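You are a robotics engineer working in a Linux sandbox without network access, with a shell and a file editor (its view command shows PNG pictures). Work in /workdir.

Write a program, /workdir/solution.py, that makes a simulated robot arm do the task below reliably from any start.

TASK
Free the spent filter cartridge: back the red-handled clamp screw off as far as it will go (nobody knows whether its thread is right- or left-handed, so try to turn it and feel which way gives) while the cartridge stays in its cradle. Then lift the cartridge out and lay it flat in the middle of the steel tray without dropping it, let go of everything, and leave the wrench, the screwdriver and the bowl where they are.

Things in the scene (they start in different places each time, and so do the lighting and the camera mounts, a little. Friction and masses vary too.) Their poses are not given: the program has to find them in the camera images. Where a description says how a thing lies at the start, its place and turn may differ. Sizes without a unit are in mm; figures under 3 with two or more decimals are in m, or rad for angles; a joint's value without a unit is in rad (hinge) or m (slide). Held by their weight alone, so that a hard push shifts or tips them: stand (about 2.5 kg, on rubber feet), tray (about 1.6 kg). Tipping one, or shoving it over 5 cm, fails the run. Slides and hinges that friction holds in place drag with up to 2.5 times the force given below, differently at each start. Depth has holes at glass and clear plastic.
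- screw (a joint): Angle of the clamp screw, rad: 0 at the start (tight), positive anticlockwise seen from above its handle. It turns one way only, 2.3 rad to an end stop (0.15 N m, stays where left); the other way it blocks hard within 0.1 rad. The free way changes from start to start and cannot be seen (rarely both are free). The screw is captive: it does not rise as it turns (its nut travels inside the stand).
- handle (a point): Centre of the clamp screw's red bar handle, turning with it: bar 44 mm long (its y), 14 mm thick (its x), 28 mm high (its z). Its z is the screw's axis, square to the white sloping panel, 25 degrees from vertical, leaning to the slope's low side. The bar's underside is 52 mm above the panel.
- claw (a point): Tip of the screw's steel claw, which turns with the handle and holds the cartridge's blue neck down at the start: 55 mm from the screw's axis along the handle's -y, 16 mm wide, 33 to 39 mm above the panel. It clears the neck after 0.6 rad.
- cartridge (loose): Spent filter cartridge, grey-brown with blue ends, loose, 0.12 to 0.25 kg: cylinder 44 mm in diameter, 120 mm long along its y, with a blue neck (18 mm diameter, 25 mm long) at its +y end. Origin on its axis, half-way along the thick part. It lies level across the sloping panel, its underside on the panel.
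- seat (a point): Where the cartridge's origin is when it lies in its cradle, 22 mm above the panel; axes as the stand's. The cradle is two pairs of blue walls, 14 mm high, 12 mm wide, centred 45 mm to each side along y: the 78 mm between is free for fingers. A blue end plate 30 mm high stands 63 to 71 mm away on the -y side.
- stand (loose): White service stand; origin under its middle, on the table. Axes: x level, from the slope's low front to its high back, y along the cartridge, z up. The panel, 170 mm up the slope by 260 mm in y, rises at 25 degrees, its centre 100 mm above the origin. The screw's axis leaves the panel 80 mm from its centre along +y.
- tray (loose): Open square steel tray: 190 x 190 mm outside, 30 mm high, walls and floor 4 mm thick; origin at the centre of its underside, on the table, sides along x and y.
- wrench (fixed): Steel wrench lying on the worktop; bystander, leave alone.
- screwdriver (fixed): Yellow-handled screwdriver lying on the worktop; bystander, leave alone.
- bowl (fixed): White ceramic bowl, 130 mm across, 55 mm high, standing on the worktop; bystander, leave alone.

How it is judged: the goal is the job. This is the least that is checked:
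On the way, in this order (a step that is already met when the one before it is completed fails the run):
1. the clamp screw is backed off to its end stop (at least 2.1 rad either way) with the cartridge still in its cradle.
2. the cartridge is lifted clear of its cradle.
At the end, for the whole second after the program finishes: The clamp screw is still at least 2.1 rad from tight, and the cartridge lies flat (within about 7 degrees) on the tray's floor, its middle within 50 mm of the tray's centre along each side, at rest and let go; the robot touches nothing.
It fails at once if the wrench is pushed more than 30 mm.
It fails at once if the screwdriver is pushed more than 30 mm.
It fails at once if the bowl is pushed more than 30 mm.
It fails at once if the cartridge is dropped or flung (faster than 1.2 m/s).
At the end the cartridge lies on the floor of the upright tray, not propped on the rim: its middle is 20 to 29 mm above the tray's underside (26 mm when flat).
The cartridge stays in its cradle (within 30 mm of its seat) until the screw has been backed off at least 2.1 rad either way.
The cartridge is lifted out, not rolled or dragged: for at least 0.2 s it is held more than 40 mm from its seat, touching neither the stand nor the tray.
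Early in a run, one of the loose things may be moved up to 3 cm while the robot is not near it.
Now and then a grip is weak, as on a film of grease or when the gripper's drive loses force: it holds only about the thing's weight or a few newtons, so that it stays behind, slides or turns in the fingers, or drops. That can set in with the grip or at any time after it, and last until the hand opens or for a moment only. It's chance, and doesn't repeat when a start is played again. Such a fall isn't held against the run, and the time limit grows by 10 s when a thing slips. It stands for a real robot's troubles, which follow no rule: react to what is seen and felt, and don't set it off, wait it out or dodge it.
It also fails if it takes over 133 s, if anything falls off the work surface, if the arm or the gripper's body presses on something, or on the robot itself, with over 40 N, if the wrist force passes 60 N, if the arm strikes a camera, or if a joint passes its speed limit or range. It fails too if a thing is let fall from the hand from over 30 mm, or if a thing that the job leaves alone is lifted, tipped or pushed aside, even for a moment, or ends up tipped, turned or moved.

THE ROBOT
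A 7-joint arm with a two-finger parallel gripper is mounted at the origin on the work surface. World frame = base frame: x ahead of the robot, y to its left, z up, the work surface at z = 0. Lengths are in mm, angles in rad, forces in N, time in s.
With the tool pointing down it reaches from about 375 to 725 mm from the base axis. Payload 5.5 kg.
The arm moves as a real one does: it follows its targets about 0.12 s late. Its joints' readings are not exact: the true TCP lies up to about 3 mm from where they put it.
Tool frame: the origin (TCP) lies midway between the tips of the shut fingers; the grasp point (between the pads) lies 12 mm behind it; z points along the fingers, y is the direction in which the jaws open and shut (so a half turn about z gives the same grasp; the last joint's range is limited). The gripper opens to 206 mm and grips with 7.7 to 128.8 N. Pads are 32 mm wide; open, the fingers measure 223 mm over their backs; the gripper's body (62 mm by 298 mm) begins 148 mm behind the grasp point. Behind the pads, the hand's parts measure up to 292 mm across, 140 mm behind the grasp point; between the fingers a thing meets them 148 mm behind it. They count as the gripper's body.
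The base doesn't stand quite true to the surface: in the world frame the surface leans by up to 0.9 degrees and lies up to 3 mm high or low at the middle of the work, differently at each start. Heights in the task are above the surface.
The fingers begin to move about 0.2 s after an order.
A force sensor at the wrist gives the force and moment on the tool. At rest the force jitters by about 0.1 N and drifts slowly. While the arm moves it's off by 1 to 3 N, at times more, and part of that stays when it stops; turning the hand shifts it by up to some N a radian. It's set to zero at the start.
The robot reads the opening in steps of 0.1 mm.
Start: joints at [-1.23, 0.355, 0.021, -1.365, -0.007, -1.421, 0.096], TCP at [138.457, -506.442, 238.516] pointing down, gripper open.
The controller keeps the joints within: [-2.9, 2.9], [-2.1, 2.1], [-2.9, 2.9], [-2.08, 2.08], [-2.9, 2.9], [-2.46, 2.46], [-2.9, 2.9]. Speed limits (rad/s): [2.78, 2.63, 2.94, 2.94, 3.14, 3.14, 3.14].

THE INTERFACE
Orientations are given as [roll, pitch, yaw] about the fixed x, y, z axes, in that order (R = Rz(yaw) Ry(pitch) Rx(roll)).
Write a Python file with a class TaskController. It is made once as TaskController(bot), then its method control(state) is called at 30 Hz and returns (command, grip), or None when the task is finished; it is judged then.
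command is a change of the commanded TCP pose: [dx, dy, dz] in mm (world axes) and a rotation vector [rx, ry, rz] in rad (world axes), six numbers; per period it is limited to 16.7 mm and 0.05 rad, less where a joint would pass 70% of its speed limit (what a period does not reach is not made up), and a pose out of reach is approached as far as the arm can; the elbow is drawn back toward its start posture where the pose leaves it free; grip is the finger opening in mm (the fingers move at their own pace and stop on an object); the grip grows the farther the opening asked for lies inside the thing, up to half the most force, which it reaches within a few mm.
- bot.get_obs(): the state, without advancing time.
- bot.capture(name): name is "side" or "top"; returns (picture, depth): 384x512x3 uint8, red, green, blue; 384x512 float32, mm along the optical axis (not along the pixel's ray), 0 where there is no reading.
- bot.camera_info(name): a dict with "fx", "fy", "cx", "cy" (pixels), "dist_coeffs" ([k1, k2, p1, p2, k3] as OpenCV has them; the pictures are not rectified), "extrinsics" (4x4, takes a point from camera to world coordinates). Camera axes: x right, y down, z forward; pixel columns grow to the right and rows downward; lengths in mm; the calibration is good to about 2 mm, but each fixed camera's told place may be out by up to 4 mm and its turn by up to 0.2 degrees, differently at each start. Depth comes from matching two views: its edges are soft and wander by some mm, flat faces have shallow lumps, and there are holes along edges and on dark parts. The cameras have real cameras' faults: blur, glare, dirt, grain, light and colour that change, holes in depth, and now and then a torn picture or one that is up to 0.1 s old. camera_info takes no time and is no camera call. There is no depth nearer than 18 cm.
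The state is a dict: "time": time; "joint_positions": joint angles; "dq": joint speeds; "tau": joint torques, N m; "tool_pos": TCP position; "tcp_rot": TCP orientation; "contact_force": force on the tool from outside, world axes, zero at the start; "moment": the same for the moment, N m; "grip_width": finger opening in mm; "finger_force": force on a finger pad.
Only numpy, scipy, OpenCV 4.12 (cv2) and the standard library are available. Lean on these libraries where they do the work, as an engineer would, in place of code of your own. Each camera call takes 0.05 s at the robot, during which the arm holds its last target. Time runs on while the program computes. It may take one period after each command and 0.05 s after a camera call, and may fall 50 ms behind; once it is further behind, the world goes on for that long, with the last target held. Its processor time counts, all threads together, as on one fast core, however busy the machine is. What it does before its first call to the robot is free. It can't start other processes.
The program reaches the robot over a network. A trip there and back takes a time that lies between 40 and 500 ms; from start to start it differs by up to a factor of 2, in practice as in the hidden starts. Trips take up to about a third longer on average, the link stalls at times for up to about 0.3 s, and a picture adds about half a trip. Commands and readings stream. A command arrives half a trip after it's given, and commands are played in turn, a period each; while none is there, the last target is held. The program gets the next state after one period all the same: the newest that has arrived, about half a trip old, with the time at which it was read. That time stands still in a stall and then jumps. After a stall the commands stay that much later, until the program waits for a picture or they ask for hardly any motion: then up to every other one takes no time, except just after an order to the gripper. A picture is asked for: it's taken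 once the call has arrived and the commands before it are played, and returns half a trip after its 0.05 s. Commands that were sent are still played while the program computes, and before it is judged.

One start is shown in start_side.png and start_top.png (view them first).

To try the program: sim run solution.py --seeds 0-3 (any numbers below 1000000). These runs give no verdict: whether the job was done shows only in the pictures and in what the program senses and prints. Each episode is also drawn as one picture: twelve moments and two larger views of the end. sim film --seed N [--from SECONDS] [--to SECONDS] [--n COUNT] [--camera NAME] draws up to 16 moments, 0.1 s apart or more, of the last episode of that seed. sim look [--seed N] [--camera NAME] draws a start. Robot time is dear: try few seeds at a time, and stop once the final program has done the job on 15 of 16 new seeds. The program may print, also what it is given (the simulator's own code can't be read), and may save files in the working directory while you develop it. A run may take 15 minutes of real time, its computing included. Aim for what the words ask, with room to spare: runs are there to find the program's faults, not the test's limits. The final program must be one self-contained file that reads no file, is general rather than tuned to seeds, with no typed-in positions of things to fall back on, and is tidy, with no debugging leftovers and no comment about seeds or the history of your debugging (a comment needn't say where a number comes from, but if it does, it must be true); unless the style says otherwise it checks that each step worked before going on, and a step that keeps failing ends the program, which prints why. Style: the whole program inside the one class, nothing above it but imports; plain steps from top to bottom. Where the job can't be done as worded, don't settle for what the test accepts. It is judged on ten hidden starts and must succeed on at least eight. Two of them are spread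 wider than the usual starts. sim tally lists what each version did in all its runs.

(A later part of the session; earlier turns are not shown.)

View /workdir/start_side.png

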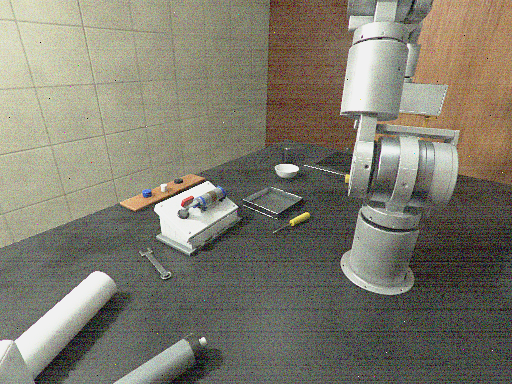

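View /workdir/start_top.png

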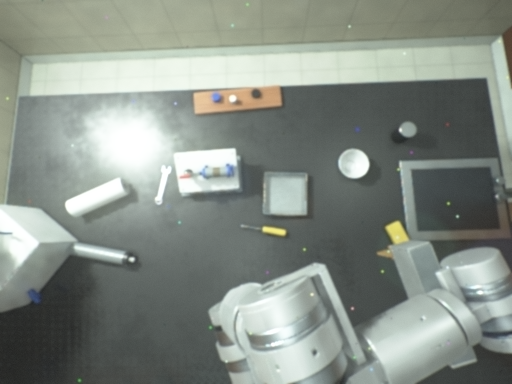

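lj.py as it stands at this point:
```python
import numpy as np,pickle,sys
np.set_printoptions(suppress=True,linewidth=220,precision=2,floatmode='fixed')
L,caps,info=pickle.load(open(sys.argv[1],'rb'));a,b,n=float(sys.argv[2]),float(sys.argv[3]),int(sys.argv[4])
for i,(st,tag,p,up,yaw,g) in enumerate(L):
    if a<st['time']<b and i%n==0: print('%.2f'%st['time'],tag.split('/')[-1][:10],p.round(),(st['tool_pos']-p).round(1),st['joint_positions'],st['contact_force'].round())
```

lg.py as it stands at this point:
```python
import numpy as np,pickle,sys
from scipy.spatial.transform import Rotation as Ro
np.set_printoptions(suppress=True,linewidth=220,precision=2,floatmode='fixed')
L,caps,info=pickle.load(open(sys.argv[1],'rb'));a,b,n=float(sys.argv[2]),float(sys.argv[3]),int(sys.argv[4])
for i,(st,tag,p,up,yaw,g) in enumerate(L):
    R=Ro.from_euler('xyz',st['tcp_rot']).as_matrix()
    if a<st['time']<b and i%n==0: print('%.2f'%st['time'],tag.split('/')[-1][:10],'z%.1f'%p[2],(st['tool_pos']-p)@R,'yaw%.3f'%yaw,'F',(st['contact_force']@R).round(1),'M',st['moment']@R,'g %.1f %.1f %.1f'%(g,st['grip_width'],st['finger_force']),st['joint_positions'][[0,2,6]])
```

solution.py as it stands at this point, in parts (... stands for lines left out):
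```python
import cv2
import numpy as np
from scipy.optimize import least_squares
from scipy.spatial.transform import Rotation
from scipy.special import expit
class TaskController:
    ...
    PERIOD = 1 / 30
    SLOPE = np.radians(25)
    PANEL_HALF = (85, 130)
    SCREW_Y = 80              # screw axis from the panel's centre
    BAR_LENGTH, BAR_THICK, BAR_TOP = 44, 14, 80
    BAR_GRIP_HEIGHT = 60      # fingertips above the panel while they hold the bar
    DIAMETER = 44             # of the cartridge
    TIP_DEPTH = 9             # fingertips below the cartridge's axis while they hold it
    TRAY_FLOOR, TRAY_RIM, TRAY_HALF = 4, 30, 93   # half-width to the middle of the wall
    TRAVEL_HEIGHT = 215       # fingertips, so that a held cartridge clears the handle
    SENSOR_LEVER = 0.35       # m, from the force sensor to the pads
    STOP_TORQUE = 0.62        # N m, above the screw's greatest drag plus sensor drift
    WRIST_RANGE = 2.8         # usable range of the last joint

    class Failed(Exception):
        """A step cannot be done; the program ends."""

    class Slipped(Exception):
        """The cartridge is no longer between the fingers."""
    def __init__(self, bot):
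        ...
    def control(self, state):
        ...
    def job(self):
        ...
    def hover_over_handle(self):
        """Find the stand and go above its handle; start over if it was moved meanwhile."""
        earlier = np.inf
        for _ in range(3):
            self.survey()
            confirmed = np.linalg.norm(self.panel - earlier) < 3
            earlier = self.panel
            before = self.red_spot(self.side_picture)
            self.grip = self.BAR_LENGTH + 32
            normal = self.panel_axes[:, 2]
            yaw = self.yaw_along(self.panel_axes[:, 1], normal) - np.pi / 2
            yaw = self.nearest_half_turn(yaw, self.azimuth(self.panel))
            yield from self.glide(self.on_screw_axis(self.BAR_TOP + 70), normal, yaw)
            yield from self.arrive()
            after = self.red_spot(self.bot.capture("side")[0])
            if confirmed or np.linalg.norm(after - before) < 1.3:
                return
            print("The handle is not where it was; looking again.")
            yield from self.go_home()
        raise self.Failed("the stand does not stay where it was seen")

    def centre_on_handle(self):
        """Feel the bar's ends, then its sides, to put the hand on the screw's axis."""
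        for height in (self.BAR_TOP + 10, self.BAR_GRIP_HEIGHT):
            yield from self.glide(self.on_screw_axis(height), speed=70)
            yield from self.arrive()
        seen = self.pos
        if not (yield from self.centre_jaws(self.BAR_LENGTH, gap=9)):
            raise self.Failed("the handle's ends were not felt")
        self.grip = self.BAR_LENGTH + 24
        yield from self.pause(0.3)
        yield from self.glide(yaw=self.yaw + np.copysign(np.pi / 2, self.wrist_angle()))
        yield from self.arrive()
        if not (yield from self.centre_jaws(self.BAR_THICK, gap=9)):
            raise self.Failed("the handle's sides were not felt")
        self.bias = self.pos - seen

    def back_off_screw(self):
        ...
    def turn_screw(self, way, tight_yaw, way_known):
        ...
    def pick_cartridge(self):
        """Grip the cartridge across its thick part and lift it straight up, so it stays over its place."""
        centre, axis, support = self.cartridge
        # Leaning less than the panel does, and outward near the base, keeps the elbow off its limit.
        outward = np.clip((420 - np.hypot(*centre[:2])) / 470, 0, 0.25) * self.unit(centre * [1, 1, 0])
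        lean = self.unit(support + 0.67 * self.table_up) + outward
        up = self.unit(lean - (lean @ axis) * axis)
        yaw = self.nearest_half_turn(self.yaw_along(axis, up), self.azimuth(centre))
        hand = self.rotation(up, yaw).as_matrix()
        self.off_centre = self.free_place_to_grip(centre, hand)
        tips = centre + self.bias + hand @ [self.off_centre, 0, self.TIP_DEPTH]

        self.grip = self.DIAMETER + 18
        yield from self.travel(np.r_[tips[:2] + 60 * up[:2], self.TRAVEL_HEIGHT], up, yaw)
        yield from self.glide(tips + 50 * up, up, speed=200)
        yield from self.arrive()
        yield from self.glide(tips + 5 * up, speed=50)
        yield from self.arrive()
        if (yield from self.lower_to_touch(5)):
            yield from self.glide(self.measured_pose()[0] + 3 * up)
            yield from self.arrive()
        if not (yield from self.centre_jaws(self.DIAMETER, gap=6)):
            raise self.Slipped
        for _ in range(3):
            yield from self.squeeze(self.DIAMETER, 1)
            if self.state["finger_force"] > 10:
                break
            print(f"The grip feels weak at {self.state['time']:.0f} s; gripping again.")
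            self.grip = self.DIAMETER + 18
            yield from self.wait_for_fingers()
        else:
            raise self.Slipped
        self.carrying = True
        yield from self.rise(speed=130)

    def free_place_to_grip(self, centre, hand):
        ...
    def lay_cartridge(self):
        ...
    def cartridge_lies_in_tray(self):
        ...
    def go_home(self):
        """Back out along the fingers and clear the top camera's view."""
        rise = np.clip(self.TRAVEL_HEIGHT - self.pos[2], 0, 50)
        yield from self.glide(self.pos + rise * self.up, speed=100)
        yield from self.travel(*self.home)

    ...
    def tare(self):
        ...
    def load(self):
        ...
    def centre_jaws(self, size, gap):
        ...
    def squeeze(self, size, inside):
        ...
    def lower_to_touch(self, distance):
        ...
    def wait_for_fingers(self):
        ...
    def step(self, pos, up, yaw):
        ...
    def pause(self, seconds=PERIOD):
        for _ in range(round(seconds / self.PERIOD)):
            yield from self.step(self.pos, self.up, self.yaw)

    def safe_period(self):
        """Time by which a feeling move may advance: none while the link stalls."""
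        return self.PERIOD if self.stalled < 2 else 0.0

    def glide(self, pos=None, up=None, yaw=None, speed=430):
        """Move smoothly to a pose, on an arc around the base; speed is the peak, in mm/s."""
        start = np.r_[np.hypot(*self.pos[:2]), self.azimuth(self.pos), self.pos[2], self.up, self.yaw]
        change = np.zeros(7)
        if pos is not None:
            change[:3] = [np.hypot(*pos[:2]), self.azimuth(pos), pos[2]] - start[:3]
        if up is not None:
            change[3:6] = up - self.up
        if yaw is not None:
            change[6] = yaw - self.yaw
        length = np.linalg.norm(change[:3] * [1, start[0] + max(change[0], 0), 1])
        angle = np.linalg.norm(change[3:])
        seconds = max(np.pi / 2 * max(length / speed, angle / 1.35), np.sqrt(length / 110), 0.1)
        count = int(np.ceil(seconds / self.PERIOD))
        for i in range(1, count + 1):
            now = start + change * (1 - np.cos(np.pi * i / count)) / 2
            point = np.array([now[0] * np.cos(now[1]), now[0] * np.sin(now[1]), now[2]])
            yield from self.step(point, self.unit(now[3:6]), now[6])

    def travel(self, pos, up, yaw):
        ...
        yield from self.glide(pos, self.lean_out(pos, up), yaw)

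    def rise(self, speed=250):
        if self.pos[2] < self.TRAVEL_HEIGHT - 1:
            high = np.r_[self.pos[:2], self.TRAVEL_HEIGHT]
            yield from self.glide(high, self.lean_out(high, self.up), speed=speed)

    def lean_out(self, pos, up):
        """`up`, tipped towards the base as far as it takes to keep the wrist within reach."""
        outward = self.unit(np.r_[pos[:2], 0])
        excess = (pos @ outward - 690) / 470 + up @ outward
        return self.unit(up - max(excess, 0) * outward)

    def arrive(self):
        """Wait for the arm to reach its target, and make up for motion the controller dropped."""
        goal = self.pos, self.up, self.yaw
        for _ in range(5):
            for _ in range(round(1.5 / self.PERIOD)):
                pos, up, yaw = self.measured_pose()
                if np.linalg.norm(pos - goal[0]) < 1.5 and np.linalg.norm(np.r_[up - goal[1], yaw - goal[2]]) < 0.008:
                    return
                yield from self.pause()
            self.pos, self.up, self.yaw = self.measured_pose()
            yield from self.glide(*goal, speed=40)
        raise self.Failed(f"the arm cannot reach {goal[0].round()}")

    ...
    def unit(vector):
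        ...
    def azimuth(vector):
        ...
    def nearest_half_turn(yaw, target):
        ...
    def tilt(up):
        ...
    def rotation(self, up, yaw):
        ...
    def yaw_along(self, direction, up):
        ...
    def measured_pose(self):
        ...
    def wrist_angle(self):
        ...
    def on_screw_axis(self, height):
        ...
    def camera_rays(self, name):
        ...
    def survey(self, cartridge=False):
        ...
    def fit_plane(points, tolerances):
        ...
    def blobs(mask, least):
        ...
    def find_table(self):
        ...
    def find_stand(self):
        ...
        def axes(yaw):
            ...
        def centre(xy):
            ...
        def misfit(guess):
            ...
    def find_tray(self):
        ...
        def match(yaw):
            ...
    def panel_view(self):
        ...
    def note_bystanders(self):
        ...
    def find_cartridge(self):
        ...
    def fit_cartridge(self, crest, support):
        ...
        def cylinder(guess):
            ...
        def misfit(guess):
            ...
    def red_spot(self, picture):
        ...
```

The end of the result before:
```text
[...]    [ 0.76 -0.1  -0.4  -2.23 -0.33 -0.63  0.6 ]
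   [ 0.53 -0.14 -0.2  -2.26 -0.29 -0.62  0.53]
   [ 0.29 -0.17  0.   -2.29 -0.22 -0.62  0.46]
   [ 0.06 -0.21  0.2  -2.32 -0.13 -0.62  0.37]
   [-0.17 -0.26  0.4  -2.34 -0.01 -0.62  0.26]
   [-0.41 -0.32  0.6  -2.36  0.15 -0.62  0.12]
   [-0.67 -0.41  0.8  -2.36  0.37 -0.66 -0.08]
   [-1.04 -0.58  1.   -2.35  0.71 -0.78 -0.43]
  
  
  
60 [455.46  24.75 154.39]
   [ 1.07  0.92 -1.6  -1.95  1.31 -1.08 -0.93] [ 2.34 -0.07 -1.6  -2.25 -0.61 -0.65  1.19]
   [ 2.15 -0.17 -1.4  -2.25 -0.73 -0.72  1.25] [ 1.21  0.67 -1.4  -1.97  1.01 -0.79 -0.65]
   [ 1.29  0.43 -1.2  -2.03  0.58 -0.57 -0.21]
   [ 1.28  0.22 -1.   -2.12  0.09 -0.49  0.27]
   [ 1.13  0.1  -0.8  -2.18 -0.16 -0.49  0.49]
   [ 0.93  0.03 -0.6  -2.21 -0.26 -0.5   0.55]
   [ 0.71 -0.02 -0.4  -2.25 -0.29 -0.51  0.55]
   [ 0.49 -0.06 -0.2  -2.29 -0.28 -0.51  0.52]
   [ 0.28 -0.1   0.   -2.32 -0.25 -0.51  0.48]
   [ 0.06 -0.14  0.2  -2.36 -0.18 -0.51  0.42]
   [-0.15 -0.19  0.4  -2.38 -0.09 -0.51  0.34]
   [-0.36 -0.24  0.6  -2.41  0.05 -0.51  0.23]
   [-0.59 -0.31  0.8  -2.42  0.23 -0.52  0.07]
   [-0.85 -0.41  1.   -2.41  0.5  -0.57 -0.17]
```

```bash
cd /workdir; python3 - <<'E'
s=open('solution.py').read()
def rep(a,b):
    global s
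    assert s.count(a)==1,a
    s=s.replace(a,b)
def body(start,end,new):
    global s
    a=s.index(start);b=s.index(end,a);s=s[:a]+new+s[b:]
rep("    WRIST_RANGE = 2.8 ","""    SHOULDER_HEIGHT, HAND_LENGTH = 333, 469   # base to shoulder, TCP to wrist
    EASY_REACH = (440, 775)   # shoulder to wrist, with the elbow clear of its limit and of full stretch
    WRIST_RANGE = 2.8 """)
body("    def lean_out(","    def arrive(",'''    def easy_lean(self, pos, up):
        """`up`, tipped towards or away from the base to bring the wrist within easy reach."""
        outward = self.unit(pos * [1, 1, 0])
        for _ in range(26):
            reach = np.linalg.norm(pos + self.HAND_LENGTH * up - [0, 0, self.SHOULDER_HEIGHT])
            up = self.unit(up + 0.01 * np.sign(np.clip(reach, *self.EASY_REACH) - reach) * outward)
        return up

''')
s=s.replace("lean_out","easy_lean")
rep("yield from self.glide(self.on_screw_axis(self.BAR_TOP + 70), normal, yaw)","yield from self.travel(self.on_screw_axis(self.BAR_TOP + 70), normal, yaw)")
rep('''        for height in (self.BAR_TOP + 10, self.BAR_GRIP_HEIGHT):
            yield from self.glide(self.on_screw_axis(height), speed=70)
            yield from self.arrive()
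''','''        normal = self.panel_axes[:, 2]
        for height in (self.BAR_TOP + 12, self.BAR_GRIP_HEIGHT):
            tips = self.on_screw_axis(height)
            yield from self.glide(tips, self.easy_lean(tips, normal), speed=70)
            yield from self.arrive()
        # Near the base, the last of the lean makes the elbow swing far, so it is added slowly.
        yield from self.glide(up=normal, spin=0.08)
        yield from self.arrive()
''')
rep('''        # Leaning less than the panel does, and outward near the base, keeps the elbow off its limit.
        outward = np.clip((420 - np.hypot(*centre[:2])) / 470, 0, 0.25) * self.unit(centre * [1, 1, 0])
        lean = self.unit(support + 0.67 * self.table_up) + outward
''','''        # Leaning less than the panel does keeps the elbow off its limit.
        lean = self.easy_lean(centre, self.unit(support + 0.67 * self.table_up))
''')
rep('''        rise = np.clip(self.TRAVEL_HEIGHT - self.pos[2], 0, 50)
        yield from self.glide(self.pos + rise * self.up, speed=100)
''','''        clear = self.pos + np.clip(self.TRAVEL_HEIGHT - self.pos[2], 0, 50) * self.up
        yield from self.glide(clear, self.easy_lean(clear, self.up), speed=100)
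''')
rep("yaw=None, speed=430):","yaw=None, speed=430, spin=1.35):")
rep("speed is the peak, in mm/s.","speed and spin are peaks, in mm/s and rad/s.")
rep("angle / 1.35","angle / spin")
rep("self.glide(*goal, speed=40)","self.glide(*goal, speed=30, spin=0.15)")
open('solution.py','w').write(s)
E
cat solution.py tail.py > dev.py; sim run dev.py --seeds 174,141,115,103 | grep -v drawn; python3 lj.py data/r_480_-60.pkl 3.5 24 12
```

```text
seed 174: ran (83.3 s, 0.68 s of it while the program computed)
  peaks (forces smoothed over 0.04 s; joint_speed as a share of its limit): {'wrist_N': 56.4, 'joint_speed': 0.49}
  printed:
    [S3 [479.4 -55.2] -1.0] red [189.5 254.7] red [189.4 254.8] hover>6 F3 | centr>23 F13 | The screw reached its end stop at +2.31 rad.
    back_>43 F68 | [S2 [481.7 -53.1] -0.7] go_ho>47 F4 | touch False 4.5 ff0 pick_>62 F6 | touch True 9.8 ff12 lay_c>74 F25 | [S2 [481.9 -52.4] -0.4] Done: the screw is backed off and the cartridge lies in the tray.
    go_ho>80 F4 | 
     data/r_480_-50.pkl bias [-4.1  3.5 -0. ] sink -5.1 tray [686. 158.  -5.] cart-tray [-1.8  1.6 25.1]
seed 141: ran (79.24 s, 0.64 s of it while the program computed)
  peaks (forces smoothed over 0.04 s; joint_speed as a share of its limit): {'wrist_N': 23.32, 'joint_speed': 0.32}
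  printed:
    [S3 [ 488.5 -118.7] 8.4] red [178.8 260.4] red [178.7 260.3] hover>5 F4 | centr>25 F20 | The screw reached its end stop at +2.32 rad.
    back_>41 F25 | [S2 [ 489.  -117.8] 8.8] go_ho>44 F4 | touch False 4.6 ff0 pick_>60 F10 | touch True 7.7 ff12 lay_c>70 F21 | [S2 [ 488.8 -118. ] 9.1] Done: the screw is backed off and the cartridge lies in the tray.
    go_ho>76 F5 | 
     data/r_490_-120.pkl bias [ 0.5  2.5 -0. ] sink 0.5 tray [618.  282.    1.4] cart-tray [-3.7 -2.1 24. ]
seed 115: ran (80.14 s, 0.62 s of it while the program computed)
  peaks (forces smoothed over 0.04 s; joint_speed as a share of its limit): {'wrist_N': 24.4, 'joint_speed': 0.38}
  printed:
    [S3 [ 498.9 -138.6] 8.3] red [181.8 260.9] red [181.8 261. ] hover>5 F3 | centr>26 F13 | The screw reached its end stop at +2.32 rad.
    back_>41 F14 | [S2 [ 499.  -138.5] 8.1] go_ho>45 F2 | touch False 4.5 ff0 pick_>61 F5 | touch True 6.4 ff12 lay_c>71 F26 | [S2 [ 499.4 -137.5] 8.0] Done: the screw is backed off and the cartridge lies in the tray.
    go_ho>77 F3 | 
     data/r_500_-140.pkl bias [-0.7  0.4  0. ] sink -0.2 tray [586. 198.  -2.] cart-tray [ 2.6  2.2 24.3]
seed 103: ran (74.98 s, 0.63 s of it while the program computed)
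  peaks (forces smoothed over 0.04 s; joint_speed as a share of its limit): {'wrist_N': 23.38, 'joint_speed': 0.39}
  printed:
    [S3 [ 507.1 -150.5] 6.9] red [176.  263.4] red [176.  263.2] hover>5 F3 | centr>21 F14 | The screw reached its end stop at +2.31 rad.
    back_>36 F14 | [S2 [ 506.9 -150.9] 6.2] go_ho>40 F3 | touch False 4.5 ff0 pick_>56 F8 | touch True 10.1 ff12 lay_c>67 F25 | [S2 [ 506.2 -149.4] 6.4] Done: the screw is backed off and the cartridge lies in the tray.
    go_ho>72 F3 | 
     data/r_510_-150.pkl bias [-3.5 -5.8 -0. ] sink 1.9 tray [534.  138.    1.4] cart-tray [-8.7 -6.6 24.9]
4 run
3.52 glide [ 420.00 -169.00  235.00] [ -84.70 -183.30    1.90] [-0.93  0.14  0.13 -1.64  0.10 -1.24  0.01] [-0.00  0.00 -0.00]
3.92 glide [429.00 -50.00 234.00] [ -22.70 -167.00    1.60] [-0.69 -0.04  0.18 -1.87  0.14 -1.08 -0.02] [-1.00  1.00  2.00]
4.32 glide [420.00  17.00 233.00] [   9.60 -102.70    1.00] [-0.36 -0.20  0.20 -2.07  0.10 -0.92  0.07] [-1.00  4.00  0.00]
4.72 arrive [417.00  27.00 233.00] [ 10.50 -62.90   5.20] [ 0.43 -0.19 -0.28 -2.07 -0.15 -0.87  0.38] [-1.00  2.00  1.00]
5.12 arrive [417.00  27.00 233.00] [  7.10 -41.00   3.80] [ 1.10 -0.23 -0.67 -2.07 -0.39 -0.90  0.71] [-2.00  1.00  0.00]
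5.52 arrive [417.00  27.00 233.00] [  5.70 -54.50   3.90] [ 1.08 -0.23 -0.68 -2.07 -0.40 -0.91  0.72] [-2.00  1.00  0.00]
5.91 arrive [417.00  27.00 233.00] [  5.40 -54.70   3.40] [ 1.08 -0.23 -0.68 -2.07 -0.40 -0.91  0.72] [-2.00  1.00  0.00]
6.32 arrive [423.00 -24.00 236.00] [-0.00 -2.20 -0.00] [ 1.08 -0.23 -0.68 -2.07 -0.40 -0.91  0.72] [-2.00  1.00  1.00]
6.71 arrive [422.00 -15.00 236.00] [  0.40 -12.90  -0.20] [ 1.11 -0.23 -0.70 -2.07 -0.41 -0.92  0.74] [-2.00  1.00  0.00]
7.12 arrive [421.00   0.00 235.00] [  2.90 -21.60   2.00] [ 1.14 -0.23 -0.70 -2.07 -0.42 -0.92  0.76] [-1.00  0.00  0.00]
7.52 arrive [419.00  15.00 234.00] [  7.40 -18.50   5.70] [ 1.21 -0.23 -0.70 -2.07 -0.45 -0.93  0.79] [-1.00  1.00  1.00]
7.92 arrive [418.00  25.00 233.00] [ 10.50 -15.30   7.70] [ 1.28 -0.24 -0.71 -2.07 -0.48 -0.95  0.84] [-1.00  1.00  1.00]
8.32 arrive [417.00  27.00 233.00] [11.80 -5.70  9.30] [ 1.35 -0.24 -0.72 -2.07 -0.50 -0.96  0.87] [-2.00  1.00  1.00]
8.72 arrive [417.00  27.00 233.00] [12.20 -1.20  9.90] [ 1.38 -0.24 -0.73 -2.07 -0.52 -0.97  0.89] [-2.00  1.00  1.00]
9.12 arrive [417.00  27.00 233.00] [12.00 -0.30  9.70] [ 1.39 -0.24 -0.74 -2.07 -0.52 -0.97  0.90] [-2.00  1.00  0.00]
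9.52 arrive [417.00  27.00 233.00] [12.00 -0.30  9.70] [ 1.39 -0.24 -0.74 -2.07 -0.52 -0.97  0.90] [-2.00  1.00  1.00]
9.92 arrive [427.00  27.00 241.00] [ 2.80 -0.20  2.30] [ 1.39 -0.24 -0.74 -2.07 -0.52 -0.97  0.90] [-2.00  1.00  0.00]
10.31 arrive [417.00  27.00 233.00] [12.20 -0.60 10.00] [ 1.39 -0.24 -0.74 -2.07 -0.52 -0.97  0.90] [-2.00  1.00  0.00]
10.72 arrive [417.00  27.00 233.00] [12.30  0.90 10.50] [ 1.40 -0.24 -0.74 -2.07 -0.52 -0.97  0.91] [-2.00  1.00  0.00]
11.11 arrive [417.00  27.00 233.00] [12.10  2.40 10.40] [ 1.41 -0.24 -0.74 -2.07 -0.53 -0.98  0.91] [-2.00  1.00  0.00]
11.52 arrive [417.00  27.00 233.00] [12.10  1.50 10.20] [ 1.41 -0.24 -0.74 -2.07 -0.53 -0.98  0.91] [-2.00  1.00  1.00]
11.92 arrive [429.00  29.00 243.00] [0.30 0.00 0.30] [ 1.41 -0.24 -0.74 -2.07 -0.53 -0.98  0.91] [-2.00  1.00  0.00]
12.31 arrive [419.00  28.00 235.00] [10.10  1.20  8.50] [ 1.41 -0.24 -0.74 -2.07 -0.53 -0.98  0.91] [-2.00  1.00  1.00]
12.72 arrive [417.00  27.00 233.00] [12.10  1.50 10.10] [ 1.41 -0.24 -0.74 -2.07 -0.53 -0.98  0.91] [-2.00  1.00  0.00]
13.11 arrive [417.00  27.00 233.00] [12.10  1.30 10.10] [ 1.41 -0.24 -0.74 -2.07 -0.53 -0.98  0.91] [-2.00  1.00  1.00]
13.52 arrive [417.00  27.00 233.00] [12.20 -0.50 10.10] [ 1.40 -0.24 -0.74 -2.07 -0.53 -0.98  0.91] [-1.00  1.00  1.00]
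13.91 arrive [417.00  27.00 233.00] [11.70  0.20  9.80] [ 1.40 -0.24 -0.74 -2.07 -0.52 -0.98  0.91] [-2.00  1.00  1.00]
14.32 arrive [423.00  28.00 238.00] [6.60 0.80 5.40] [ 1.40 -0.24 -0.74 -2.07 -0.52 -0.97  0.91] [-2.00  1.00  0.00]
14.72 arrive [417.00  27.00 233.00] [12.00  1.20 10.00] [ 1.40 -0.24 -0.74 -2.07 -0.52 -0.97  0.91] [-2.00  1.00  0.00]
15.12 arrive [417.00  27.00 233.00] [12.30  1.50 10.10] [ 1.40 -0.24 -0.74 -2.07 -0.52 -0.97  0.91] [-2.00  1.00  0.00]
15.52 arrive [417.00  27.00 233.00] [12.20  2.60 10.10] [ 1.41 -0.24 -0.74 -2.07 -0.52 -0.97  0.91] [-2.00  1.00  0.00]
15.92 arrive [417.00  27.00 233.00] [12.20  2.70 10.10] [ 1.41 -0.24 -0.74 -2.07 -0.52 -0.97  0.91] [-2.00  1.00  0.00]
16.32 arrive [427.00  29.00 241.00] [2.80 0.30 2.20] [ 1.41 -0.24 -0.74 -2.07 -0.52 -0.97  0.91] [-2.00  1.00  0.00]
16.72 arrive [417.00  27.00 233.00] [12.30  1.90 10.00] [ 1.41 -0.24 -0.74 -2.07 -0.52 -0.97  0.91] [-2.00  1.00  0.00]
```

```bash
cd /workdir; python3 lg.py data/r_480_-50.pkl 22 44 7 | cut -c1-150;python3 lj.py data/r_480_-50.pkl 8 24 20
```

```text
22.03 centre_jaw z151.6 [-0.03  1.00 -0.51] yaw1.551 F [-0.20 -4.40 -1.00] M [ 1.25 -0.04  0.10] g 21.7 24.5 0.5 [ 1.34 -1.13 -1.54]
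22.27 centre_jaw z150.0 [-0.03  4.81 -0.51] yaw1.551 F [ -0.10 -10.80  -1.70] M [ 3.15 -0.07  0.04] g 24.3 23.7 3.7 [ 1.34 -1.13 -1.54]
22.50 centre_jaw z149.9 [-0.01  5.06 -0.50] yaw1.551 F [ -0.10 -12.50   5.60] M [ 3.54 -0.08  0.05] g 24.3 22.8 4.5 [ 1.34 -1.13 -1.54]
22.73 squeeze z149.9 [ 0.89  4.77 -0.34] yaw1.551 F [-6.70 -8.90 -1.10] M [ 2.72 -1.91  0.09] g 13.7 21.9 3.0 [ 1.34 -1.14 -1.55]
22.96 squeeze z149.9 [-1.72  3.89 -0.59] yaw1.551 F [-0.70 -3.30 -1.70] M [ 0.93 -0.14  0.11] g 13.7 24.3 0.0 [ 1.35 -1.16 -1.60]
23.20 squeeze z149.9 [ 0.15  1.89 -0.46] yaw1.551 F [-0.20 -3.20 -0.90] M [ 0.95 -0.03  0.11] g 13.7 23.2 0.0 [ 1.36 -1.16 -1.60]
23.43 squeeze z149.9 [ 0.46  0.68 -0.44] yaw1.551 F [ 0.30 -7.30 -2.50] M [ 2.25  0.13 -0.03] g 13.7 14.0 12.0 [ 1.36 -1.16 -1.60]
23.67 squeeze z149.9 [ 0.40  0.67 -0.45] yaw1.551 F [ 1.80 -7.00 -1.50] M [ 2.27  0.59 -0.03] g 13.7 14.0 12.2 [ 1.36 -1.16 -1.60]
23.88 turn_screw z149.8 [ 0.33  0.75 -0.48] yaw1.542 F [ 2.50 -7.40  0.30] M [ 2.35  0.79 -0.04] g 13.7 14.0 12.3 [ 1.36 -1.17 -1.60]
24.13 turn_screw z149.8 [ 0.25  0.84 -0.51] yaw1.533 F [ 2.70 -7.60  1.30] M [ 2.41  0.91 -0.04] g 13.7 14.0 12.4 [ 1.36 -1.17 -1.60]
24.37 turn_screw z149.7 [ 0.12  0.87 -0.49] yaw1.524 F [ 4.60 -7.10 -1.70] M [ 2.23  1.48 -0.14] g 13.7 14.0 13.0 [ 1.36 -1.17 -1.60]
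24.60 turn_screw z149.8 [-0.10  0.82 -0.35] yaw1.514 F [  7.70  -5.20 -10.80] M [ 1.69  2.38 -0.14] g 13.7 14.0 12.9 [ 1.36 -1.17 -1.59]
24.83 turn_screw z149.8 [-0.24  0.79 -0.20] yaw1.505 F [  8.10  -3.70 -15.40] M [ 1.30  2.57 -0.15] g 13.7 14.0 13.1 [ 1.36 -1.17 -1.58]
25.06 turn_screw z149.9 [-0.41  0.75 -0.06] yaw1.496 F [  9.10  -2.80 -18.10] M [ 1.00  2.85 -0.15] g 13.7 14.0 13.1 [ 1.36 -1.17 -1.58]
25.29 turn_screw z150.0 [-0.65  0.61  0.07] yaw1.486 F [ 10.40  -0.50 -18.60] M [ 0.29  3.11 -0.14] g 13.7 14.0 13.1 [ 1.36 -1.17 -1.57]
25.52 turn_screw z150.2 [-0.91  0.35  0.19] yaw1.477 F [ 11.20   3.00 -17.90] M [-0.81  3.28 -0.12] g 13.7 14.0 12.9 [ 1.36 -1.17 -1.57]
25.75 turn_screw z150.3 [-1.21  0.11  0.30] yaw1.468 F [ 12.00   5.60 -17.00] M [-1.61  3.57 -0.15] g 13.7 14.0 12.3 [ 1.36 -1.18 -1.56]
26.00 turn_screw z150.5 [-1.57 -0.18  0.42] yaw1.458 F [ 12.80   8.20 -15.90] M [-2.47  3.79 -0.14] g 13.7 14.0 12.2 [ 1.36 -1.18 -1.56]
26.23 turn_screw z150.7 [-1.97 -0.52  0.56] yaw1.449 F [ 15.00  11.10 -17.00] M [-3.33  4.37 -0.15] g 13.7 14.0 12.5 [ 1.36 -1.18 -1.55]
26.46 turn_screw z150.9 [-2.33 -0.90  0.73] yaw1.440 F [ 17.20  14.00 -20.70] M [-4.17  5.04 -0.30] g 13.7 14.0 14.5 [ 1.36 -1.18 -1.54]
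26.70 turn_screw z151.2 [-2.82 -1.35  0.94] yaw1.430 F [ 19.70  17.30 -23.90] M [-5.13  5.78 -0.42] g 13.7 14.1 18.3 [ 1.36 -1.18 -1.54]
26.93 pause z151.3 [-3.11 -1.64  1.09] yaw1.426 F [ 23.10  21.10 -29.00] M [-6.11  6.73 -0.55] g 64.0 14.3 21.2 [ 1.36 -1.19 -1.53]
27.17 glide z151.3 [-3.28 -1.79  1.16] yaw1.424 F [ 27.20  24.40 -33.60] M [-7.20  7.77 -0.68] g 64.0 14.3 24.6 [ 1.36 -1.19 -1.53]
27.39 glide z151.3 [-3.42 -1.92  1.23] yaw1.374 F [ 30.20  27.10 -37.70] M [-7.97  8.73 -0.79] g 64.0 14.3 26.9 [ 1.36 -1.19 -1.52]
27.62 glide z151.3 [-4.41 -8.12  1.29] yaw1.262 F [-0.50 -3.60 -1.20] M [ 0.96 -0.15  0.11] g 64.0 48.4 0.0 [ 1.36 -1.19 -1.52]
27.87 glide z151.3 [-4.87 -9.28  1.53] yaw1.093 F [-0.20 -3.30 -1.30] M [ 0.93 -0.16  0.12] g 64.0 63.9 0.0 [ 1.36 -1.19 -1.50]
28.10 glide z151.3 [-2.71 -4.50  0.58] yaw0.875 F [-0.10 -2.90 -1.50] M [ 0.90 -0.26  0.11] g 64.0 63.9 0.0 [ 1.36 -1.21 -1.45]
28.33 glide z151.3 [-1.90 -1.83  0.13] yaw0.615 F [-1.00 -3.30 -1.10] M [ 0.89 -0.41  0.13] g 64.0 63.9 0.0 [ 1.35 -1.23 -1.37]
28.57 glide z151.3 [-2.44 -1.64  0.16] yaw0.325 F [-0.90 -2.40 -0.70] M [ 0.80 -0.57  0.10] g 64.0 63.9 0.0 [ 1.34 -1.26 -1.25]
28.79 glide z151.3 [-2.61 -1.04  0.13] yaw0.016 F [-1.70 -2.50 -1.10] M [ 0.65 -0.74  0.10] g 64.0 63.9 0.0 [ 1.32 -1.30 -1.10]
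29.03 glide z151.3 [-2.69 -0.28  0.10] yaw-0.298 F [-1.00 -2.00 -1.10] M [ 0.44 -0.92  0.09] g 64.0 63.9 0.0 [ 1.30 -1.34 -0.92]
29.26 glide z151.3 [-2.54  0.52  0.06] yaw-0.604 F [-1.90 -1.30 -1.30] M [ 0.17 -1.02  0.06] g 64.0 63.9 0.0 [ 1.28 -1.39 -0.72]
29.47 glide z151.3 [-2.19  1.20  0.04] yaw-0.891 F [-1.80 -0.50 -0.30] M [-0.11 -0.99  0.06] g 64.0 63.9 0.0 [ 1.25 -1.43 -0.53]
29.73 glide z151.3 [-1.47  1.88  0.03] yaw-1.146 F [-1.10  0.40 -0.90] M [-0.44 -0.92  0.01] g 64.0 63.9 0.0 [ 1.21 -1.49 -0.26]
29.97 glide z151.3 [-1.20  1.93  0.07] yaw-1.358 F [-0.60 -0.00 -1.10] M [-0.65 -0.82  0.01] g 64.0 63.9 0.0 [ 1.19 -1.53 -0.06]
30.19 glide z151.3 [-0.11  2.20 -0.02] yaw-1.519 F [-0.20  0.10 -1.20] M [-0.82 -0.58  0.02] g 64.0 63.9 0.0 [ 1.16 -1.57  0.15]
30.43 glide z151.3 [0.45 2.11 0.00] yaw-1.622 F [ 0.30  0.20 -1.20] M [-0.91 -0.38 -0.00] g 64.0 63.9 0.0 [ 1.13 -1.60  0.35]
30.67 glide z151.3 [ 0.89  1.91 -0.02] yaw-1.663 F [ 0.60  0.70 -1.00] M [-0.98 -0.20 -0.01] g 64.0 63.9 0.0 [ 1.11 -1.63  0.52]
30.90 arrive z151.3 [ 1.16  1.73 -0.02] yaw-1.663 F [ 0.60  0.60 -0.70] M [-1.00 -0.07  0.01] g 64.0 63.9 0.0 [ 1.10 -1.65  0.63]
31.13 arrive z151.3 [ 1.16  1.50 -0.02] yaw-1.663 F [ 0.50  0.60 -1.10] M [-1.02 -0.02 -0.01] g 64.0 63.9 0.0 [ 1.10 -1.65  0.70]
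31.37 squeeze z151.3 [ 1.35 -0.93 -0.52] yaw-1.663 F [ 1.30 -0.20 -1.40] M [-0.96 -0.01 -0.00] g 13.7 63.9 0.0 [ 1.10 -1.65  0.72]
31.59 squeeze z151.3 [ 1.77 -0.62 -0.40] yaw-1.663 F [ 1.10  0.10 -0.80] M [-0.99  0.01 -0.01] g 13.7 63.9 0.0 [ 1.10 -1.64  0.72]
31.82 squeeze z151.3 [ 0.58 -0.41 -0.39] yaw-1.663 F [ 0.90  0.50 -1.00] M [-1.01  0.01 -0.01] g 13.7 63.1 0.0 [ 1.10 -1.64  0.72]
32.06 squeeze z151.3 [ 0.35 -0.09 -0.34] yaw-1.663 F [ 0.40  9.90 -2.70] M [-3.81 -0.09  0.09] g 13.7 17.3 4.7 [ 1.10 -1.64  0.72]
32.30 squeeze z151.3 [ 0.44  0.83 -0.10] yaw-1.663 F [ 1.20 10.30  0.50] M [-3.93  0.04  0.18] g 13.7 14.1 15.3 [ 1.10 -1.64  0.72]
32.52 turn_screw z151.3 [ 0.45  0.72 -0.11] yaw-1.655 F [ 1.30 10.20  0.40] M [-3.94  0.02  0.17] g 13.7 14.1 15.4 [ 1.10 -1.64  0.72]
32.77 turn_screw z151.2 [ 0.45  0.56 -0.13] yaw-1.620 F [ 1.10 10.30  0.40] M [-3.94  0.03  0.17] g 13.7 14.1 15.4 [ 1.10 -1.64  0.72]
33.00 turn_screw z151.1 [ 0.40  0.40 -0.16] yaw-1.558 F [ 2.00 10.20  2.10] M [-3.91  0.30  0.19] g 13.7 14.1 15.5 [ 1.10 -1.64  0.72]
33.23 turn_screw z151.0 [ 0.29  0.39 -0.23] yaw-1.470 F [3.20 9.00 3.50] M [-3.55  0.62  0.26] g 13.7 14.1 15.9 [ 1.10 -1.64  0.70]
33.47 turn_screw z150.9 [ 0.21  0.21 -0.27] yaw-1.377 F [3.30 9.90 3.60] M [-3.80  0.61  0.26] g 13.7 14.1 16.0 [ 1.11 -1.63  0.65]
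33.70 turn_screw z150.8 [ 0.15 -0.11 -0.32] yaw-1.283 F [ 2.50 10.20  3.40] M [-3.97  0.44  0.27] g 13.7 14.1 16.2 [ 1.12 -1.62  0.58]
33.92 turn_screw z150.7 [-0.23 -0.74 -0.26] yaw-1.190 F [ 1.80  9.10 10.40] M [-3.71  0.10  0.27] g 13.7 14.1 16.1 [ 1.13 -1.61  0.51]
34.16 turn_screw z150.5 [-0.22 -1.30 -0.33] yaw-1.097 F [ 0.90  9.70 12.00] M [-3.71 -0.20  0.26] g 13.7 14.1 16.4 [ 1.14 -1.60  0.43]
34.39 turn_screw z150.4 [-0.20 -1.92 -0.40] yaw-1.003 F [-0.40  9.90 13.00] M [-3.68 -0.60  0.25] g 13.7 14.1 16.5 [ 1.15 -1.58  0.35]
34.63 turn_screw z150.2 [-0.10 -1.79 -0.43] yaw-0.910 F [-1.10  9.20 11.70] M [-3.54 -1.06  0.26] g 13.7 14.1 16.0 [ 1.16 -1.57  0.27]
34.87 turn_screw z150.1 [ 0.06 -1.82 -0.48] yaw-0.817 F [-2.50  9.20  9.50] M [-3.45 -1.48  0.28] g 13.7 14.1 15.7 [ 1.17 -1.56  0.19]
35.10 turn_screw z150.0 [ 0.29 -1.85 -0.52] yaw-0.723 F [-3.70  8.70  7.60] M [-3.26 -1.80  0.27] g 13.7 14.1 15.5 [ 1.18 -1.54  0.12]
35.33 turn_screw z149.9 [ 0.54 -1.90 -0.56] yaw-0.630 F [-4.60  8.00  5.70] M [-3.02 -2.11  0.28] g 13.7 14.1 15.3 [ 1.19 -1.53  0.04]
35.57 turn_screw z149.7 [ 0.82 -1.92 -0.59] yaw-0.537 F [-5.00  7.50  3.90] M [-2.75 -2.36  0.27] g 13.7 14.1 15.1 [ 1.20 -1.51 -0.03]
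35.80 turn_screw z149.7 [ 1.10 -1.91 -0.62] yaw-0.443 F [-5.60  6.80  2.70] M [-2.46 -2.55  0.29] g 13.7 14.1 14.9 [ 1.21 -1.50 -0.11]
36.02 turn_screw z149.6 [ 1.39 -1.85 -0.65] yaw-0.350 F [-6.30  5.90  2.50] M [-2.19 -2.67  0.29] g 13.7 14.0 14.5 [ 1.22 -1.49 -0.18]
36.27 turn_screw z149.5 [ 1.69 -1.72 -0.67] yaw-0.257 F [-6.30  5.30  1.90] M [-1.95 -2.75  0.30] g 13.7 14.0 14.2 [ 1.22 -1.47 -0.25]
36.50 turn_screw z149.4 [ 1.95 -1.58 -0.70] yaw-0.163 F [-6.70  5.10  2.70] M [-1.76 -2.76  0.30] g 13.7 14.0 13.8 [ 1.23 -1.46 -0.32]
36.73 turn_screw z149.3 [ 2.24 -1.39 -0.73] yaw-0.070 F [-6.60  3.50  2.20] M [-1.52 -2.79  0.30] g 13.7 14.0 13.8 [ 1.24 -1.44 -0.39]
36.97 turn_screw z149.3 [ 2.47 -1.18 -0.77] yaw0.023 F [-6.60  3.30  2.10] M [-1.28 -2.85  0.32] g 13.7 14.0 13.6 [ 1.25 -1.43 -0.46]
37.20 turn_screw z149.2 [ 2.51 -0.71 -0.68] yaw0.117 F [-2.80 -1.20 -5.20] M [ 0.19 -1.70  0.32] g 13.7 14.0 12.9 [ 1.26 -1.41 -0.53]
37.43 turn_screw z149.3 [ 2.46 -0.30 -0.62] yaw0.210 F [ 0.30 -3.00 -8.00] M [ 0.70 -0.72  0.32] g 13.7 14.0 12.9 [ 1.27 -1.40 -0.59]
37.67 turn_screw z149.3 [ 2.47  0.03 -0.58] yaw0.303 F [ 0.80 -2.20 -7.50] M [ 0.70 -0.58  0.33] g 13.7 14.0 12.9 [ 1.28 -1.38 -0.66]
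37.90 turn_screw z149.3 [ 2.44  0.34 -0.57] yaw0.397 F [ 1.10 -2.20 -6.00] M [ 0.55 -0.54  0.33] g 13.7 14.0 12.9 [ 1.29 -1.37 -0.72]
38.13 turn_screw z149.4 [ 2.32  0.67 -0.55] yaw0.487 F [ 2.70 -2.10 -5.90] M [0.52 0.04 0.35] g 13.7 14.0 13.0 [ 1.30 -1.36 -0.78]
38.37 turn_screw z149.4 [ 2.14  0.94 -0.55] yaw0.549 F [ 3.60 -1.30 -5.00] M [0.26 0.48 0.36] g 13.7 14.0 13.0 [ 1.30 -1.34 -0.85]
38.60 turn_screw z149.5 [ 2.00  1.18 -0.55] yaw0.588 F [ 3.20  0.30 -4.00] M [0.02 0.44 0.35] g 13.7 14.0 13.0 [ 1.31 -1.33 -0.91]
38.83 turn_screw z149.5 [ 1.77  1.29 -0.56] yaw0.611 F [ 5.00  1.50 -2.60] M [-0.43  0.82  0.34] g 13.7 14.0 13.0 [ 1.32 -1.32 -0.95]
39.06 turn_screw z149.6 [ 1.64  1.37 -0.55] yaw0.626 F [ 4.70  1.70 -3.10] M [-0.47  0.72  0.37] g 13.7 14.0 13.0 [ 1.32 -1.31 -0.98]
39.29 turn_screw z149.6 [ 1.53  1.39 -0.55] yaw0.635 F [ 4.00  1.90 -2.90] M [-0.44  0.67  0.35] g 13.7 14.0 12.9 [ 1.32 -1.30 -1.00]
39.52 turn_screw z149.6 [ 1.44  1.40 -0.54] yaw0.645 F [ 3.50  2.00 -3.00] M [-0.40  0.60  0.36] g 13.7 14.0 12.9 [ 1.32 -1.30 -1.01]
39.75 turn_screw z149.7 [ 1.37  1.38 -0.53] yaw0.654 F [ 3.90  1.90 -3.10] M [-0.38  0.56  0.35] g 13.7 14.0 12.9 [ 1.32 -1.30 -1.02]
39.99 turn_screw z149.7 [ 1.27  1.35 -0.52] yaw0.663 F [ 4.20  2.10 -3.20] M [-0.42  0.67  0.33] g 13.7 14.0 12.9 [ 1.32 -1.30 -1.02]
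40.23 turn_screw z149.8 [ 1.19  1.32 -0.51] yaw0.673 F [ 3.90  1.60 -3.50] M [-0.40  0.65  0.34] g 13.7 14.0 12.9 [ 1.32 -1.30 -1.03]
40.47 turn_screw z149.8 [ 1.11  1.29 -0.50] yaw0.682 F [ 3.50  1.60 -3.40] M [-0.38  0.56  0.34] g 13.7 14.0 12.9 [ 1.32 -1.29 -1.04]
40.70 turn_screw z149.9 [ 1.02  1.25 -0.48] yaw0.691 F [ 3.60  1.80 -3.70] M [-0.46  0.64  0.36] g 13.7 14.0 12.9 [ 1.33 -1.29 -1.04]
40.93 turn_screw z149.9 [ 0.95  1.22 -0.48] yaw0.701 F [ 3.60  2.00 -3.40] M [-0.43  0.59  0.34] g 13.7 14.0 12.9 [ 1.33 -1.29 -1.05]
41.17 turn_screw z150.0 [ 0.84  1.17 -0.47] yaw0.710 F [ 4.00  2.20 -3.40] M [-0.53  0.72  0.35] g 13.7 14.0 12.9 [ 1.33 -1.29 -1.05]
41.39 turn_screw z150.0 [ 0.77  1.12 -0.45] yaw0.719 F [ 3.60  2.10 -3.50] M [-0.52  0.65  0.35] g 13.7 14.0 12.9 [ 1.33 -1.29 -1.06]
41.62 turn_screw z150.1 [ 0.70  1.09 -0.45] yaw0.729 F [ 3.50  2.40 -3.20] M [-0.51  0.57  0.34] g 13.7 14.0 12.9 [ 1.33 -1.29 -1.07]
41.87 turn_screw z150.1 [ 0.62  1.04 -0.44] yaw0.738 F [ 3.40  2.40 -3.20] M [-0.55  0.62  0.42] g 13.7 14.0 14.1 [ 1.33 -1.29 -1.07]
42.10 pause z150.2 [ 0.56  1.02 -0.43] yaw0.745 F [ 3.60  2.40 -2.90] M [-0.53  0.57  0.66] g 64.0 14.1 18.4 [ 1.33 -1.28 -1.08]
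42.33 pause z150.2 [ 0.55  1.04 -0.43] yaw0.745 F [ 3.50  2.30 -2.90] M [-0.55  0.57  0.88] g 64.0 14.3 22.9 [ 1.33 -1.28 -1.08]
42.57 wait_for_f z150.2 [ 0.54  1.03 -0.43] yaw0.745 F [ 3.30  2.40 -3.10] M [-0.60  0.56  1.12] g 64.0 14.3 27.5 [ 1.33 -1.28 -1.09]
42.79 wait_for_f z150.2 [-0.40  0.55 -0.24] yaw0.745 F [-1.50 -2.30 -1.20] M [ 0.68 -0.74  0.09] g 64.0 34.0 0.0 [ 1.33 -1.28 -1.09]
43.03 glide z154.8 [-0.80  0.27  5.04] yaw0.745 F [-1.50 -2.20 -1.00] M [ 0.67 -0.74  0.10] g 64.0 63.7 0.0 [ 1.33 -1.28 -1.09]
43.26 glide z172.8 [-0.82  0.30 24.88] yaw0.745 F [-1.60 -2.20 -1.10] M [ 0.67 -0.75  0.10] g 64.0 63.9 0.0 [ 1.33 -1.28 -1.09]
43.50 glide z190.7 [-2.90 -2.91 44.22] yaw0.745 F [-2.60 -2.40 -0.00] M [ 0.67 -0.84  0.10] g 64.0 63.9 0.0 [ 1.33 -1.28 -1.09]
43.73 travel z196.5 [ 0.92 -6.51 35.98] yaw0.745 F [-1.70 -2.50 -0.60] M [ 0.59 -0.62  0.09] g 64.0 63.9 0.0 [ 1.32 -1.30 -1.05]
43.96 travel z210.8 [-0.77 -4.90 26.50] yaw0.745 F [-1.30 -2.00 -1.40] M [ 0.46 -0.51  0.09] g 64.0 63.9 0.0 [ 1.27 -1.31 -1.00]
8.67 glide [456.00  26.00 152.00] [-11.50   0.60  26.40] [ 0.38  0.01 -0.11 -2.04 -0.14 -0.85  0.37] [-2.00  1.00  1.00]
9.32 glide [456.00  26.00 152.00] [-0.00 -1.10  0.00] [ 0.38  0.09 -0.13 -2.03 -0.12 -0.80  0.35] [-2.00  1.00  1.00]
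9.99 glide [456.00  26.00 152.00] [ 1.20 -0.00  1.20] [ 0.40  0.09 -0.15 -2.03 -0.12 -0.79  0.35] [-1.00  1.00  1.00]
10.67 glide [456.00  26.00 152.00] [-0.20 -0.20 -0.50] [ 0.48  0.09 -0.22 -2.05 -0.12 -0.75  0.36] [-2.00  1.00  0.00]
11.33 glide [456.00  26.00 152.00] [ 1.90 -1.00  3.60] [ 0.72  0.10 -0.45 -2.07 -0.12 -0.68  0.38] [-2.00  1.00  1.00]
12.00 glide [456.00  26.00 152.00] [ 1.30 -0.20  2.80] [ 1.08  0.18 -0.80 -2.07 -0.01 -0.59  0.33] [-1.00  1.00  1.00]
12.66 glide [456.00  26.00 152.00] [ 1.30 -0.10  2.50] [ 1.28  0.29 -1.04 -2.07  0.22 -0.53  0.16] [-2.00  1.00  1.00]
13.32 centre_jaw [456.00  26.00 152.00] [ 0.80 -0.40  1.00] [ 1.33  0.36 -1.13 -2.07  0.38 -0.51  0.02] [-2.00  1.00  0.00]
14.00 centre_jaw [456.00  26.00 152.00] [ 0.70 -0.10  0.90] [ 1.34  0.37 -1.14 -2.07  0.40 -0.51  0.01] [-2.00  1.00  1.00]
14.67 centre_jaw [456.00  26.00 152.00] [ 0.70 -0.10  0.90] [ 1.34  0.37 -1.14 -2.07  0.40 -0.51  0.01] [-2.00  1.00  0.00]
15.32 centre_jaw [456.00  26.00 152.00] [ 0.70 -0.20  0.90] [ 1.34  0.37 -1.14 -2.07  0.40 -0.51  0.01] [-2.00  1.00  0.00]
16.00 centre_jaw [456.00  26.00 152.00] [ 0.70 -0.20  0.90] [ 1.34  0.37 -1.14 -2.07  0.40 -0.51  0.01] [-2.00  1.00  0.00]
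16.67 centre_jaw [456.00  30.00 152.00] [ 0.60 -3.40  0.90] [ 1.34  0.37 -1.14 -2.07  0.40 -0.51  0.01] [-3.00  8.00  5.00]
17.33 glide [456.00  30.00 152.00] [ 0.20 -0.60  0.30] [ 1.35  0.38 -1.14 -2.07  0.40 -0.51  0.01] [-2.00  1.00  1.00]
17.99 glide [456.00  30.00 152.00] [ 0.20 -0.60  0.30] [ 1.35  0.38 -1.14 -2.07  0.40 -0.51 -0.10] [-2.00  1.00  0.00]
18.67 glide [456.00  30.00 152.00] [ 0.40 -1.30  0.70] [ 1.35  0.38 -1.14 -2.07  0.39 -0.51 -0.86] [-3.00  1.00 -1.00]
19.33 arrive [456.00  30.00 152.00] [ 0.60 -1.00  1.10] [ 1.35  0.37 -1.14 -2.07  0.39 -0.51 -1.50] [-4.00 -0.00 -0.00]
20.00 centre_jaw [456.00  30.00 152.00] [ 0.70 -0.10  0.90] [ 1.34  0.37 -1.14 -2.07  0.38 -0.51 -1.54] [-4.00 -0.00 -1.00]
20.67 centre_jaw [456.00  30.00 152.00] [ 0.70 -0.00  0.90] [ 1.34  0.37 -1.13 -2.07  0.38 -0.51 -1.54] [-4.00 -0.00 -1.00]
21.33 centre_jaw [456.00  30.00 152.00] [ 0.70 -0.00  0.90] [ 1.34  0.37 -1.13 -2.07  0.38 -0.51 -1.54] [-3.00 -0.00 -1.00]
21.99 centre_jaw [456.00  30.00 152.00] [ 0.70 -0.00  0.90] [ 1.34  0.37 -1.13 -2.07  0.38 -0.51 -1.54] [-4.00 -0.00 -1.00]
22.66 squeeze [452.00  30.00 150.00] [4.30 0.10 2.50] [ 1.34  0.37 -1.13 -2.07  0.38 -0.51 -1.54] [ -8.00  -1.00 -12.00]
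23.33 squeeze [452.00  30.00 150.00] [0.60 0.60 0.80] [ 1.36  0.39 -1.16 -2.07  0.44 -0.51 -1.60] [-7.00 -2.00 -2.00]
```

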